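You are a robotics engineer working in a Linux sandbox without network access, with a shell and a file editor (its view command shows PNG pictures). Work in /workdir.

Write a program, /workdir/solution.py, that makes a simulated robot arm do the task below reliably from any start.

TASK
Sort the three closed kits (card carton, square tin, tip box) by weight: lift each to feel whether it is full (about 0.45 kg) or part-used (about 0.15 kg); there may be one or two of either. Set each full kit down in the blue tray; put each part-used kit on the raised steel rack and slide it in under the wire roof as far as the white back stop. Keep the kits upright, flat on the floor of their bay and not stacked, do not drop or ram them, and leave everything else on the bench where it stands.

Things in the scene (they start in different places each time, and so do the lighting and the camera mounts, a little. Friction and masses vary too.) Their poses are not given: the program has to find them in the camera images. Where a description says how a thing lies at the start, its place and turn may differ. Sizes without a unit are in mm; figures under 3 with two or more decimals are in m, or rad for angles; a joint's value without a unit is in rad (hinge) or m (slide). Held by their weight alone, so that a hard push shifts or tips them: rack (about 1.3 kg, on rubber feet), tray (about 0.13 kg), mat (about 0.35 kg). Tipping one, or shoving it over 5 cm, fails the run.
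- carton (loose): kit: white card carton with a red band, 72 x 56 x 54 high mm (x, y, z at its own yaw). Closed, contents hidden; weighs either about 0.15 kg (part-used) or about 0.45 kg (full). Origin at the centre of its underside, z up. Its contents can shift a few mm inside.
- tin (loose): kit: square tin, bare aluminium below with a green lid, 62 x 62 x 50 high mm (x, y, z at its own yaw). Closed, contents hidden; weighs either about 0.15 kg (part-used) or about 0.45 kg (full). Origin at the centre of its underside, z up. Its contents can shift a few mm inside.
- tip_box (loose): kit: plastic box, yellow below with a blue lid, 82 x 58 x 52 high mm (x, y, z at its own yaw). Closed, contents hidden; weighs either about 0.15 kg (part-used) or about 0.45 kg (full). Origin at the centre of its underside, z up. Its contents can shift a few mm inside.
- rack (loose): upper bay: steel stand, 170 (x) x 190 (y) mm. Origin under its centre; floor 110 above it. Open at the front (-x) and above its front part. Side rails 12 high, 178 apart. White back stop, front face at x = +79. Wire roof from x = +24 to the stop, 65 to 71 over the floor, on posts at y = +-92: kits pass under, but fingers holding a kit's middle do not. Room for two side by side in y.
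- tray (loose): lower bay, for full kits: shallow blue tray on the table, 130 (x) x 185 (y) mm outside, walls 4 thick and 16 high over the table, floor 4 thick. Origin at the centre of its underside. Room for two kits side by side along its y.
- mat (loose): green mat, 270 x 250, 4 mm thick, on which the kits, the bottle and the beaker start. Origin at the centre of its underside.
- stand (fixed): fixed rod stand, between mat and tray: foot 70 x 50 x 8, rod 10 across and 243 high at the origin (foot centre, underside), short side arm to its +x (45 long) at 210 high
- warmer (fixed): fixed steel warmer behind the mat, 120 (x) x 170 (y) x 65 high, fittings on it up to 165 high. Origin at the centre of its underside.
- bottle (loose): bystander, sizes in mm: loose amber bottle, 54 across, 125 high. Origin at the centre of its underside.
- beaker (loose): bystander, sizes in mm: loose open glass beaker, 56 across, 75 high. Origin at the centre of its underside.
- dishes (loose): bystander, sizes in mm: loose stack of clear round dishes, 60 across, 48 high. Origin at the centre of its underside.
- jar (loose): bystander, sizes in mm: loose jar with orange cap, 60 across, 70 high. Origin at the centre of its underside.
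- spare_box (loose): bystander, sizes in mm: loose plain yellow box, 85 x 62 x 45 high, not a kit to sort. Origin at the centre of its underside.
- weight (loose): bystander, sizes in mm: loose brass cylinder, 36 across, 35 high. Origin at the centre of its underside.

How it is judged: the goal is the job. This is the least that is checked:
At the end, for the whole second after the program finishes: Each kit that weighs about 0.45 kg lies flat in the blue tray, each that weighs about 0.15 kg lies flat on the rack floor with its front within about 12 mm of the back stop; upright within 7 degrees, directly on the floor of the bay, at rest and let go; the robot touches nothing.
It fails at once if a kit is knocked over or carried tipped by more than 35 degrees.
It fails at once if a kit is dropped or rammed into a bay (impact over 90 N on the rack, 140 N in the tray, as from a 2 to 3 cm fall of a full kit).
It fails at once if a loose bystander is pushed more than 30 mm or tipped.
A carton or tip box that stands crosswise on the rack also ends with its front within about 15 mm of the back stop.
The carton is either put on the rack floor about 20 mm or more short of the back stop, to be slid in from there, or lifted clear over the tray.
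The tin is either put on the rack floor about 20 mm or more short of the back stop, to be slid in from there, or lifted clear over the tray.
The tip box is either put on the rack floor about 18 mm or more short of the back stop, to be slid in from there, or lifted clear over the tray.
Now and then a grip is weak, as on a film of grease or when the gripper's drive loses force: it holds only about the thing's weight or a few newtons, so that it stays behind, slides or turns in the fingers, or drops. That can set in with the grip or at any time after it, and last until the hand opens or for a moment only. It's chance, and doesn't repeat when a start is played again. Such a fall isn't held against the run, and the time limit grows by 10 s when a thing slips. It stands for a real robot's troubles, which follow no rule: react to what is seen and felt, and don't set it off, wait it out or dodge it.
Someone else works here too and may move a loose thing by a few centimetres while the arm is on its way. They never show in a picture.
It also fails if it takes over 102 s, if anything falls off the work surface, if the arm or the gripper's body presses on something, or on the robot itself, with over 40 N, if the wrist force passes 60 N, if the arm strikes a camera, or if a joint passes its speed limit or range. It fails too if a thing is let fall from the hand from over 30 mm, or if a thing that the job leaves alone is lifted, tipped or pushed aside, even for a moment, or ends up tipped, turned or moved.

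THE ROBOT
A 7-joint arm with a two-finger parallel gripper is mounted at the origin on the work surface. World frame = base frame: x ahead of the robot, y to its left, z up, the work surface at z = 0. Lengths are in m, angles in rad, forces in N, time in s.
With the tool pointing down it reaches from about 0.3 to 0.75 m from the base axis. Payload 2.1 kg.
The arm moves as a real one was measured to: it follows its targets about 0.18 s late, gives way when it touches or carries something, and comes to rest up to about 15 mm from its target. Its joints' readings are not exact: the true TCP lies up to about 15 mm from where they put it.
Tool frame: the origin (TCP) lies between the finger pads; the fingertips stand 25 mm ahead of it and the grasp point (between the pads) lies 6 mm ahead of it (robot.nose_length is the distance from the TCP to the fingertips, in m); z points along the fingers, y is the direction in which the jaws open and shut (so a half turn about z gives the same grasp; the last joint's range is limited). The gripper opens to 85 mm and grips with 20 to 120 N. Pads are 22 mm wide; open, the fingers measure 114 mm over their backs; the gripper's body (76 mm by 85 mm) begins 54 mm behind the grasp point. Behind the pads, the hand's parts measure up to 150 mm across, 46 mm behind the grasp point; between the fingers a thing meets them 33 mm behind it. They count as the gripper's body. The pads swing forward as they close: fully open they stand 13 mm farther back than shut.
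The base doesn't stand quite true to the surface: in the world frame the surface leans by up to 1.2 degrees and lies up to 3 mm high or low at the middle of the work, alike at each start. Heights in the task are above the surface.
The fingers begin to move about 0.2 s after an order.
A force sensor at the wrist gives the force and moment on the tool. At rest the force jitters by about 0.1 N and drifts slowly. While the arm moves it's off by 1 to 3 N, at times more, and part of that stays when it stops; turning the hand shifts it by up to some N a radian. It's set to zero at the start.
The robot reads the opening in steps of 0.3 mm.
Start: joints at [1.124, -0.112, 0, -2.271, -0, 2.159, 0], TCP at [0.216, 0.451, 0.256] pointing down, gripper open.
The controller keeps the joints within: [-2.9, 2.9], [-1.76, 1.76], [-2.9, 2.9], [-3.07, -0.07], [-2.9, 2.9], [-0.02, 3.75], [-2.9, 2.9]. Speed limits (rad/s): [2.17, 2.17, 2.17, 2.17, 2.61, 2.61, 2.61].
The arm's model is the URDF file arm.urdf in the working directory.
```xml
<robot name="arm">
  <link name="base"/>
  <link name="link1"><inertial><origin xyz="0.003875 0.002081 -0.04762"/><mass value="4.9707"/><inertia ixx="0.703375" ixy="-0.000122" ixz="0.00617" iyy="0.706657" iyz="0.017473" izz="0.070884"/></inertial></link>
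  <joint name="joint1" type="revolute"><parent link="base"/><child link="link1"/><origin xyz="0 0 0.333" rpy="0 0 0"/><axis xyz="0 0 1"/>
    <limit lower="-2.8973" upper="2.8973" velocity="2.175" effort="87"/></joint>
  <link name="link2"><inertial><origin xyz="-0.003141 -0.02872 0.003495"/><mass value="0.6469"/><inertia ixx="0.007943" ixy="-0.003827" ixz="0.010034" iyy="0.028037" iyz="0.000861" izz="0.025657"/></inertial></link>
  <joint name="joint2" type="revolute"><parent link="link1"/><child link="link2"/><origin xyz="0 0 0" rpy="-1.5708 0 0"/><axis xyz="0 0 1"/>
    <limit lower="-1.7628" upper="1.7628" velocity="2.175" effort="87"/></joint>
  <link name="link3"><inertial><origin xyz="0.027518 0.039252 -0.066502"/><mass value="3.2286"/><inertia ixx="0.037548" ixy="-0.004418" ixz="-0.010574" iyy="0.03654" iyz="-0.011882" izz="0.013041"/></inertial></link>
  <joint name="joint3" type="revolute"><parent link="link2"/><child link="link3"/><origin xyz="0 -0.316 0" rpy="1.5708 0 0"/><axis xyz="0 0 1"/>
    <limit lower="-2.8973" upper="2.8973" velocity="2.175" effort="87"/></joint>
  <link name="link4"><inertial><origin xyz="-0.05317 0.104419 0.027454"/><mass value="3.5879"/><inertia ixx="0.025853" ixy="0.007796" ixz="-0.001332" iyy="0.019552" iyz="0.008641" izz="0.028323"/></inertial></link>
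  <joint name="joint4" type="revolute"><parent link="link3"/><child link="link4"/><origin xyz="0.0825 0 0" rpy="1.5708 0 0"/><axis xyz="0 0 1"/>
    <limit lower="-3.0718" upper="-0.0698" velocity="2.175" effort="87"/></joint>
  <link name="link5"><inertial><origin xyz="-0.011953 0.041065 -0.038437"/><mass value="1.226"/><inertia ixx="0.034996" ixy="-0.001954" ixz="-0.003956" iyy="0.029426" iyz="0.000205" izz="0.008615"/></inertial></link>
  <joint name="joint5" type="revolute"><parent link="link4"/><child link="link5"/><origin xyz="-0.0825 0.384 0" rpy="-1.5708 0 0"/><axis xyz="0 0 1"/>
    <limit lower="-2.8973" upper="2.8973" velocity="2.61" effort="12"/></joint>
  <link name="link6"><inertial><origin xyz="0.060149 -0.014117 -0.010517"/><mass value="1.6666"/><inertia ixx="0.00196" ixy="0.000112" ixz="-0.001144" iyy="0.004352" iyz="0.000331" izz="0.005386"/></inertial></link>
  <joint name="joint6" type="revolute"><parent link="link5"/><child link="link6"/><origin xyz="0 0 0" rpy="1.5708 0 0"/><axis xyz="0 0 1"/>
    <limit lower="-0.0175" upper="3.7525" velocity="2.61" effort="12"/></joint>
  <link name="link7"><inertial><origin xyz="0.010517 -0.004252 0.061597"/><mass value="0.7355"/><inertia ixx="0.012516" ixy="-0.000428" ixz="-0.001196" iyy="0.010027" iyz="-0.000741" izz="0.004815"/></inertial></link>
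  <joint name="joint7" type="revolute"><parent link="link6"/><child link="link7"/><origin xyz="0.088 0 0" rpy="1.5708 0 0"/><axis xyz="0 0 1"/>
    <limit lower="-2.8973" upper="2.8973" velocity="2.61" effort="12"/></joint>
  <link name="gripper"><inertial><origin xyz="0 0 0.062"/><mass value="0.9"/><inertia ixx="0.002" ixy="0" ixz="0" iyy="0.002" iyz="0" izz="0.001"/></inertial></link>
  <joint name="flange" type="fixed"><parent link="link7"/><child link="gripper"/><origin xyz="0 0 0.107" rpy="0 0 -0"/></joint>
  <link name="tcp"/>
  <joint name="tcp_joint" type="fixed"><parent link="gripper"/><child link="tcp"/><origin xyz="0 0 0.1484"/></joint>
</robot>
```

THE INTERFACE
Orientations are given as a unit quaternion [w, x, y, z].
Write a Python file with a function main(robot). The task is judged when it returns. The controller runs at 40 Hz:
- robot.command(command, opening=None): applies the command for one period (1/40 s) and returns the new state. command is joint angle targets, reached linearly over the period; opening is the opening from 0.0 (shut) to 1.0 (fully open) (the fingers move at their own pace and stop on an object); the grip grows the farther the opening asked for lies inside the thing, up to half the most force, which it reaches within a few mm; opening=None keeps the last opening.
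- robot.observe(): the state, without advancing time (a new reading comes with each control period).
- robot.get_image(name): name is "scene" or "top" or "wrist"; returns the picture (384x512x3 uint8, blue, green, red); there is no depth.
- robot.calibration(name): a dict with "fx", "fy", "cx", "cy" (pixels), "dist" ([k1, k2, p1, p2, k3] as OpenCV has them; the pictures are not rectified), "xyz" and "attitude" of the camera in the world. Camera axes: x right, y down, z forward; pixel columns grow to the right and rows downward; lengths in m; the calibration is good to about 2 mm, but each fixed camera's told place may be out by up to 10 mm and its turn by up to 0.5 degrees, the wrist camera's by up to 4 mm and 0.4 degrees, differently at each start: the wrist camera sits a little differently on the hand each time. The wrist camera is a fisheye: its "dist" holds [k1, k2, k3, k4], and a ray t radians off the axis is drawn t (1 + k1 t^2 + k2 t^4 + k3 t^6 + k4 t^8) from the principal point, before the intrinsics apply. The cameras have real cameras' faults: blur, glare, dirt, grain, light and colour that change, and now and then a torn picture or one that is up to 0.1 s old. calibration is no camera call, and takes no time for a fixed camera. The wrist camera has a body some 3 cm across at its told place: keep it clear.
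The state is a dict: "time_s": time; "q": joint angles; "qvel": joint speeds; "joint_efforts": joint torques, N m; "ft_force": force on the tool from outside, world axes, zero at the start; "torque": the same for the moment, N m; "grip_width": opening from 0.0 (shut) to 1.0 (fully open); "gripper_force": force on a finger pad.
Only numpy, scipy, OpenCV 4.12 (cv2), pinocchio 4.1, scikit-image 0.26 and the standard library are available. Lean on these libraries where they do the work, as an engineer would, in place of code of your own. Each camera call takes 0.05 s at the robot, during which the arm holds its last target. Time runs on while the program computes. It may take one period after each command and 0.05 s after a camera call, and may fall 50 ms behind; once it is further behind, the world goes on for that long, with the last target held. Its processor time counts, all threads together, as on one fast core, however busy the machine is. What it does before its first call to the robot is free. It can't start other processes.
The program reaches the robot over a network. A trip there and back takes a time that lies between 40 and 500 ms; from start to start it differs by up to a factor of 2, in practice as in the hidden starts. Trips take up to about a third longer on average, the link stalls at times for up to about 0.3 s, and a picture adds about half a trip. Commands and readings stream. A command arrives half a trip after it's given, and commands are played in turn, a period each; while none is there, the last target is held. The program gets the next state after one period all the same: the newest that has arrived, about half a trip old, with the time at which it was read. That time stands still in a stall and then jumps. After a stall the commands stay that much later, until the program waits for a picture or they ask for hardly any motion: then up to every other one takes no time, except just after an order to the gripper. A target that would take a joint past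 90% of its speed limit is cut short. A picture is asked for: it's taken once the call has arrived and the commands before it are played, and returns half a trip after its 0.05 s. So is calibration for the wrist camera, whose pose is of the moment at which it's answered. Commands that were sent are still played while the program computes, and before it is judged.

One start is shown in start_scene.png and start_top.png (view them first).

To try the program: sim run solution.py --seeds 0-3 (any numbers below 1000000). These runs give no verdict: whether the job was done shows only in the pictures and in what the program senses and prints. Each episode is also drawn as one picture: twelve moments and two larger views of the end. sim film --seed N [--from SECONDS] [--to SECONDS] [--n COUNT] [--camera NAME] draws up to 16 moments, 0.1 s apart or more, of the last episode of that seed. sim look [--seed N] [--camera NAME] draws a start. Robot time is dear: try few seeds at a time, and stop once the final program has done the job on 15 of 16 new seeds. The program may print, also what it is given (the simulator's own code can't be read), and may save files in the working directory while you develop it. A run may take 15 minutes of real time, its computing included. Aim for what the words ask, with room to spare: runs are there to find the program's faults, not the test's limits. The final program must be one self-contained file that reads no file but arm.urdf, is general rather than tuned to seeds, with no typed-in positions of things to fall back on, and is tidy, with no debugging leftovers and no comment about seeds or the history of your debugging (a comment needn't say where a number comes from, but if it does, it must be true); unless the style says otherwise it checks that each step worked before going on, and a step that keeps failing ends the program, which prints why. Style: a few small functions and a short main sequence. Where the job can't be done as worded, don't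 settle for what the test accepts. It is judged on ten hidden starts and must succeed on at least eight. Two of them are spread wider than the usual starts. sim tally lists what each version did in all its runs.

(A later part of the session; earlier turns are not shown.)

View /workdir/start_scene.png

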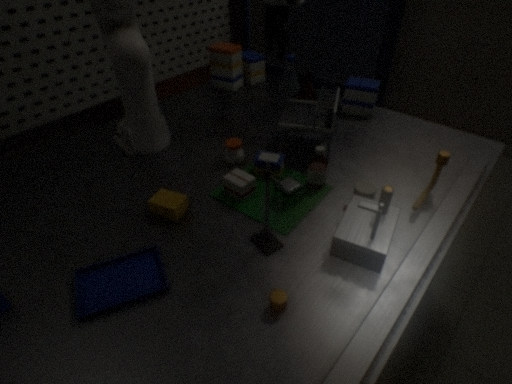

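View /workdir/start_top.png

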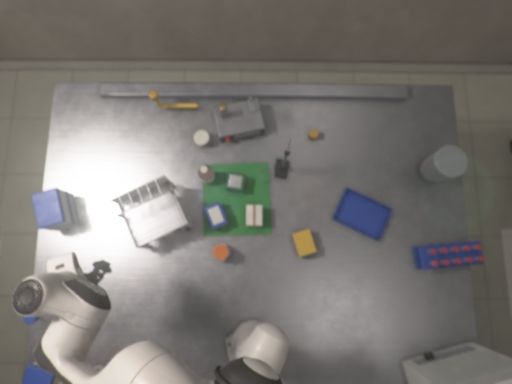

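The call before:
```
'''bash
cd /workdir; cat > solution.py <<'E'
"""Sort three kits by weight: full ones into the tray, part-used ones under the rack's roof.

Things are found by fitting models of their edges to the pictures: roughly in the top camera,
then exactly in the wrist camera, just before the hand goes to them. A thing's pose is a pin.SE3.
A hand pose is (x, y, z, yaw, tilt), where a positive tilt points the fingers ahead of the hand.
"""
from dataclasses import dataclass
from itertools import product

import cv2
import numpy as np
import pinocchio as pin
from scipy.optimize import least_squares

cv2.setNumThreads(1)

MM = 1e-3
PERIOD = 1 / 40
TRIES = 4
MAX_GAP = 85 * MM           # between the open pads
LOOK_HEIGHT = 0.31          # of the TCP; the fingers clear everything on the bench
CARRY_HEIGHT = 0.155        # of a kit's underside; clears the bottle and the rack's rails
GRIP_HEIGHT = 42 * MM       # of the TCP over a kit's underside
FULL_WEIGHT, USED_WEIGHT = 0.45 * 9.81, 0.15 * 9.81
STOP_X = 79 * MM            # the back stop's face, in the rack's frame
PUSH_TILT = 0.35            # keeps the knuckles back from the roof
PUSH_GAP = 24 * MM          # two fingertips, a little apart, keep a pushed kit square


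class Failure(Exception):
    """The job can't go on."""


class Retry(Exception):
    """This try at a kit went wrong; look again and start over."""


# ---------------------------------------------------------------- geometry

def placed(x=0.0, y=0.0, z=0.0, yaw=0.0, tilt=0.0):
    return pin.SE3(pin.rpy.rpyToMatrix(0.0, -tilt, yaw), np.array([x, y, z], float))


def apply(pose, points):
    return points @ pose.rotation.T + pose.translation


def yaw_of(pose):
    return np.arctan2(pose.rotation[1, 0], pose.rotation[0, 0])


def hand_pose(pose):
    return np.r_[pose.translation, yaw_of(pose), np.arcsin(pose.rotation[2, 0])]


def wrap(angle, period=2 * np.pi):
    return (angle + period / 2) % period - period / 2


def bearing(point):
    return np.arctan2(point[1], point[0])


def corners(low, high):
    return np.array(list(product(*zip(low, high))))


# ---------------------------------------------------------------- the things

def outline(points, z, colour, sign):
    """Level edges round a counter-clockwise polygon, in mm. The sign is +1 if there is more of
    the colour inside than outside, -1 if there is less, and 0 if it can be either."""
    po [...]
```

View /workdir/dev/a.png

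```text
picture: /workdir/pics/look_68.png
1 [(0.5, 0.04), (0.75, 0.05), (0.36, 0.85), (0.55, 0.03), (0.56, 0.04), (0.44, 0.03), (0.44, 0.05)]
3 [(0.58, 0.04), (0.75, 0.04), (0.34, 0.57), (0.54, 0.04), (0.54, 0.04), (0.5, 0.03), (0.56, 0.05)]
5 [(0.61, 0.04), (0.77, 0.04), (0.29, 0.43), (0.63, 0.04), (0.56, 0.04), (0.54, 0.03), (0.53, 0.05)]
7 [(0.64, 0.04), (0.73, 0.04), (0.2, 0.46), (0.51, 0.03), (0.53, 0.04), (0.51, 0.03), (0.5, 0.06)]
9 [(0.61, 0.04), (0.75, 0.04), (0.21, 0.45), (0.61, 0.04), (0.56, 0.04), (0.56, 0.03), (0.54, 0.05)]
11 [(0.64, 0.04), (0.76, 0.04), (0.22, 0.45), (0.57, 0.03), (0.48, 0.04), (0.52, 0.03), (0.52, 0.05)]
15 [(0.65, 0.05), (0.74, 0.04), (0.33, 0.47), (0.57, 0.04), (0.52, 0.04), (0.52, 0.03), (0.5, 0.05)]
16 [(0.6, 0.04), (0.75, 0.04), (0.33, 0.48), (0.6, 0.03), (0.53, 0.04), (0.54, 0.03), (0.52, 0.06)]
17 [(0.63, 0.04), (0.65, 0.05), (0.26, 0.5), (0.64, 0.04), (0.54, 0.04), (0.53, 0.03), (0.51, 0.05)]
18 [(0.59, 0.04), (0.71, 0.04), (0.19, 0.44), (0.58, 0.04), (0.46, 0.04), (0.55, 0.03), (0.52, 0.05)]
19 [(0.58, 0.04), (0.74, 0.04), (0.39, 0.46), (0.56, 0.04), (0.52, 0.04), (0.55, 0.03), (0.54, 0.05)]
20 [(0.4, 0.04), (0.64, 0.04), (0.16, 0.51), (0.49, 0.04), (0.21, 0.04), (0.3, 0.03), (0.31, 0.06)]
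21 [(0.59, 0.04), (0.6, 0.04), (0.28, 0.5), (0.63, 0.04), (0.55, 0.04), (0.57, 0.03), (0.54, 0.05)]
22 [(0.52, 0.04), (0.74, 0.05), (0.21, 0.48), (0.55, 0.04), (0.52, 0.04), (0.51, 0.03), (0.49, 0.05)]
23 [(0.56, 0.04), (0.71, 0.04), (0.44, 0.51), (0.59, 0.04), (0.51, 0.04), (0.51, 0.04), (0.5, 0.05)]
24 [(0.53, 0.05), (0.66, 0.04), (0.25, 0.51), (0.57, 0.04), (0.55, 0.05), (0.54, 0.04), (0.54, 0.06)]
25 [(0.48, 0.05), (0.71, 0.05), (0.29, 0.46), (0.6, 0.03), (0.55, 0.03), (0.52, 0.03), (0.55, 0.04)]
26 [(0.64, 0.04), (0.73, 0.04), (0.32, 0.4), (0.55, 0.03), (0.53, 0.03), (0.54, 0.02), (0.53, 0.04)]
27 [(0.55, 0.03), (0.79, 0.03), (0.25, 0.38), (0.6, 0.03), (0.46, 0.03), (0.51, 0.02), (0.53, 0.04)]
28 [(0.55, 0.04), (0.61, 0.04), (0.29, 0.38), (0.59, 0.03), (0.54, 0.03), (0.55, 0.02), (0.49, 0.04)]
29 [(0.57, 0.04), (0.72, 0.04), (0.29, 0.38), (0.62, 0.03), (0.56, 0.03), (0.51, 0.02), (0.54, 0.04)]
30 [(0.54, 0.03), (0.77, 0.04), (0.31, 0.37), (0.58, 0.03), (0.56, 0.03), (0.55, 0.02), (0.47, 0.04)]
31 [(0.53, 0.03), (0.77, 0.04), (0.21, 0.36), (0.58, 0.03), (0.54, 0.03), (0.41, 0.02), (0.56, 0.04)]
32 [(0.5, 0.04), (0.6, 0.03), (0.32, 0.36), (0.56, 0.03), (0.49, 0.03), (0.52, 0.02), (0.55, 0.04)]
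33 [(0.6, 0.03), (0.78, 0.03), (0.2, 0.36), (0.58, 0.03), (0.54, 0.03), (0.53, 0.02), (0.49, 0.04)]
34 [(0.55, 0.03), (0.65, 0.03), (0.33, 0.37), (0.59, 0.03), (0.53, 0.04), (0.5, 0.02), (0.5, 0.04)]
35 [(0.59, 0.04), (0.69, 0.03), (0.26, 0.39), (0.55, 0.03), (0.54, 0.03), (0.49, 0.02), (0.49, 0.04)]
36 [(0.47, 0.04), (0.74, 0.04), (0.36, 0.41), (0.6, 0.03), (0.56, 0.03), (0.53, 0.02), (0.5, 0.04)]
37 [(0.51, 0.04), (0.68, 0.04), (0.33, 0.41), (0.6, 0.03), (0.55, 0.03), (0.53, 0.03), (0.52, 0.04)]
38 [(0.61, 0.04), (0.76, 0.04), (0.2, 0.41), (0.54, 0.03), (0.57, 0.03), (0.56, 0.03), (0.51, 0.04)]
39 [(0.52, 0.04), (0.64, 0.04), (0.31, 0.42), (0.63, 0.03), (0.54, 0.03), (0.53, 0.03), (0.51, 0.04)]
40 [(0.49, 0.04), (0.77, 0.03), (0.26, 0.37), (0.6, 0.03), (0.55, 0.03), (0.51, 0.03), (0.55, 0.04)]
41 [(0.55, 0.04), (0.77, 0.04), (0.17, 0.38), (0.5, 0.03), (0.52, 0.03), (0.54, 0.02), (0.45, 0.04)]
42 [(0.62, 0.04), (0.76, 0.04), (0.38, 0.43), (0.54, 0.03), (0.55, 0.03), (0.56, 0.03), (0.5, 0.04)]
43 [(0.56, 0.04), (0.71, 0.04), (0.39, 0.42), (0.63, 0.03), (0.55, 0.03), (0.53, 0.03), (0.52, 0.04)]
44 [(0.53, 0.04), (0.77, 0.04), (0.34, 0.45), (0.57, 0.03), (0.54, 0.03), (0.53, 0.03), (0.54, 0.04)]
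45 [(0.54, 0.04), (0.75, 0.04), (0.39, 0.43), (0.54, 0.03), (0.55, 0.03), (0.56, 0.03), (0.47, 0.04)]
46 [(0.55, 0.04), (0.79, 0.04), (0.35, 0.44), (0.59, 0.04), (0.55, 0.03), (0.54, 0.03), (0.57, 0.04)]
47 [(0.51, 0.04), (0.69, 0.04), (0.42, 0.41), (0.56, 0.03), (0.52, 0.03), (0.53, 0.03), (0.52, 0.04)]
48 [(0.38, 0.04), (0.54, 0.04), (0.36, 0.42), (0.54, 0.03), (0.39, 0.03), (0.5, 0.03), (0.43, 0.04)]
49 [(0.57, 0.04), (0.75, 0.04), (0.21, 0.42), (0.58, 0.03), (0.56, 0.03), (0.53, 0.02), (0.51, 0.04)]
50 [(0.44, 0.04), (0.71, 0.03), (0.43, 0.39), (0.56, 0.03), (0.49, 0.03), (0.43, 0.02), (0.45, 0.04)]
51 [(0.61, 0.04), (0.76, 0.03), (0.41, 0.39), (0.54, 0.03), (0.55, 0.03), (0.54, 0.02), (0.52, 0.04)]
52 [(0.61, 0.04), (0.74, 0.03), (0.28, 0.4), (0.56, 0.03), (0.54, 0.03), (0.53, 0.02), (0.53, 0.04)]
53 [(0.52, 0.04), (0.72, 0.03), (0.2, 0.39), (0.6, 0.03), (0.57, 0.03), (0.51, 0.02), (0.47, 0.04)]
54 [(0.61, 0.04), (0.77, 0.04), (0.28, 0.41), (0.57, 0.03), (0.44, 0.03), (0.52, 0.03), (0.4, 0.04)]
55 [(0.59, 0.04), (0.71, 0.04), (0.31, 0.41), (0.56, 0.03), (0.55, 0.03), (0.52, 0.03), (0.55, 0.04)]
56 [(0.52, 0.04), (0.72, 0.04), (0.19, 0.41), (0.54, 0.03), (0.51, 0.03), (0.52, 0.02), (0.5, 0.04)]
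57 [(0.54, 0.04), (0.77, 0.04), (0.21, 0.41), (0.49, 0.03), (0.56, 0.03), (0.52, 0.02), (0.5, 0.04)]
58 [(0.59, 0.04), (0.76, 0.04), (0.27, 0.42), (0.6, 0.03), (0.56, 0.03), (0.55, 0.02), (0.54, 0.04)]
59 [(0.52, 0.04), (0.72, 0.04), (0.33, 0.39), (0.59, 0.03), (0.55, 0.03), (0.52, 0.02), (0.5, 0.04)]
60 [(0.57, 0.04), (0.76, 0.03), (0.44, 0.39), (0.54, 0.03), (0.57, 0.03), (0.54, 0.02), (0.53, 0.04)]
61 [(0.6, 0.04), (0.65, 0.03), (0.29, 0.4), (0.6, 0.03), (0.55, 0.03), (0.55, 0.02), (0.49, 0.04)]
62 [(0.58, 0.04), (0.5, 0.04), (0.26, 0.4), (0.57, 0.03), (0.52, 0.03), (0.54, 0.03), (0.5, 0.04)]
63 [(0.59, 0.04), (0.73, 0.04), (0.25, 0.39), (0.58, 0.03), (0.5, 0.03), (0.52, 0.02), (0.48, 0.04)]
64 [(0.55, 0.04), (0.72, 0.04), (0.31, 0.39), (0.55, 0.03), (0.52, 0.03), (0.55, 0.02), (0.52, 0.04)]
65 [(0.56, 0.04), (0.74, 0.04), (0.28, 0.4), (0.54, 0.03), (0.55, 0.03), (0.52, 0.02), (0.52, 0.04)]
66 [(0.57, 0.04), (0.74, 0.04), (0.28, 0.41), (0.55, 0.03), (0.51, 0.03), (0.53, 0.03), (0.51, 0.04)]
67 [(0.59, 0.04), (0.75, 0.04), (0.26, 0.43), (0.57, 0.04), (0.56, 0.04), (0.52, 0.03), (0.5, 0.04)]
68 [(0.53, 0.04), (0.78, 0.04), (0.32, 0.41), (0.5, 0.03), (0.56, 0.03), (0.49, 0.02), (0.48, 0.04)]
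```

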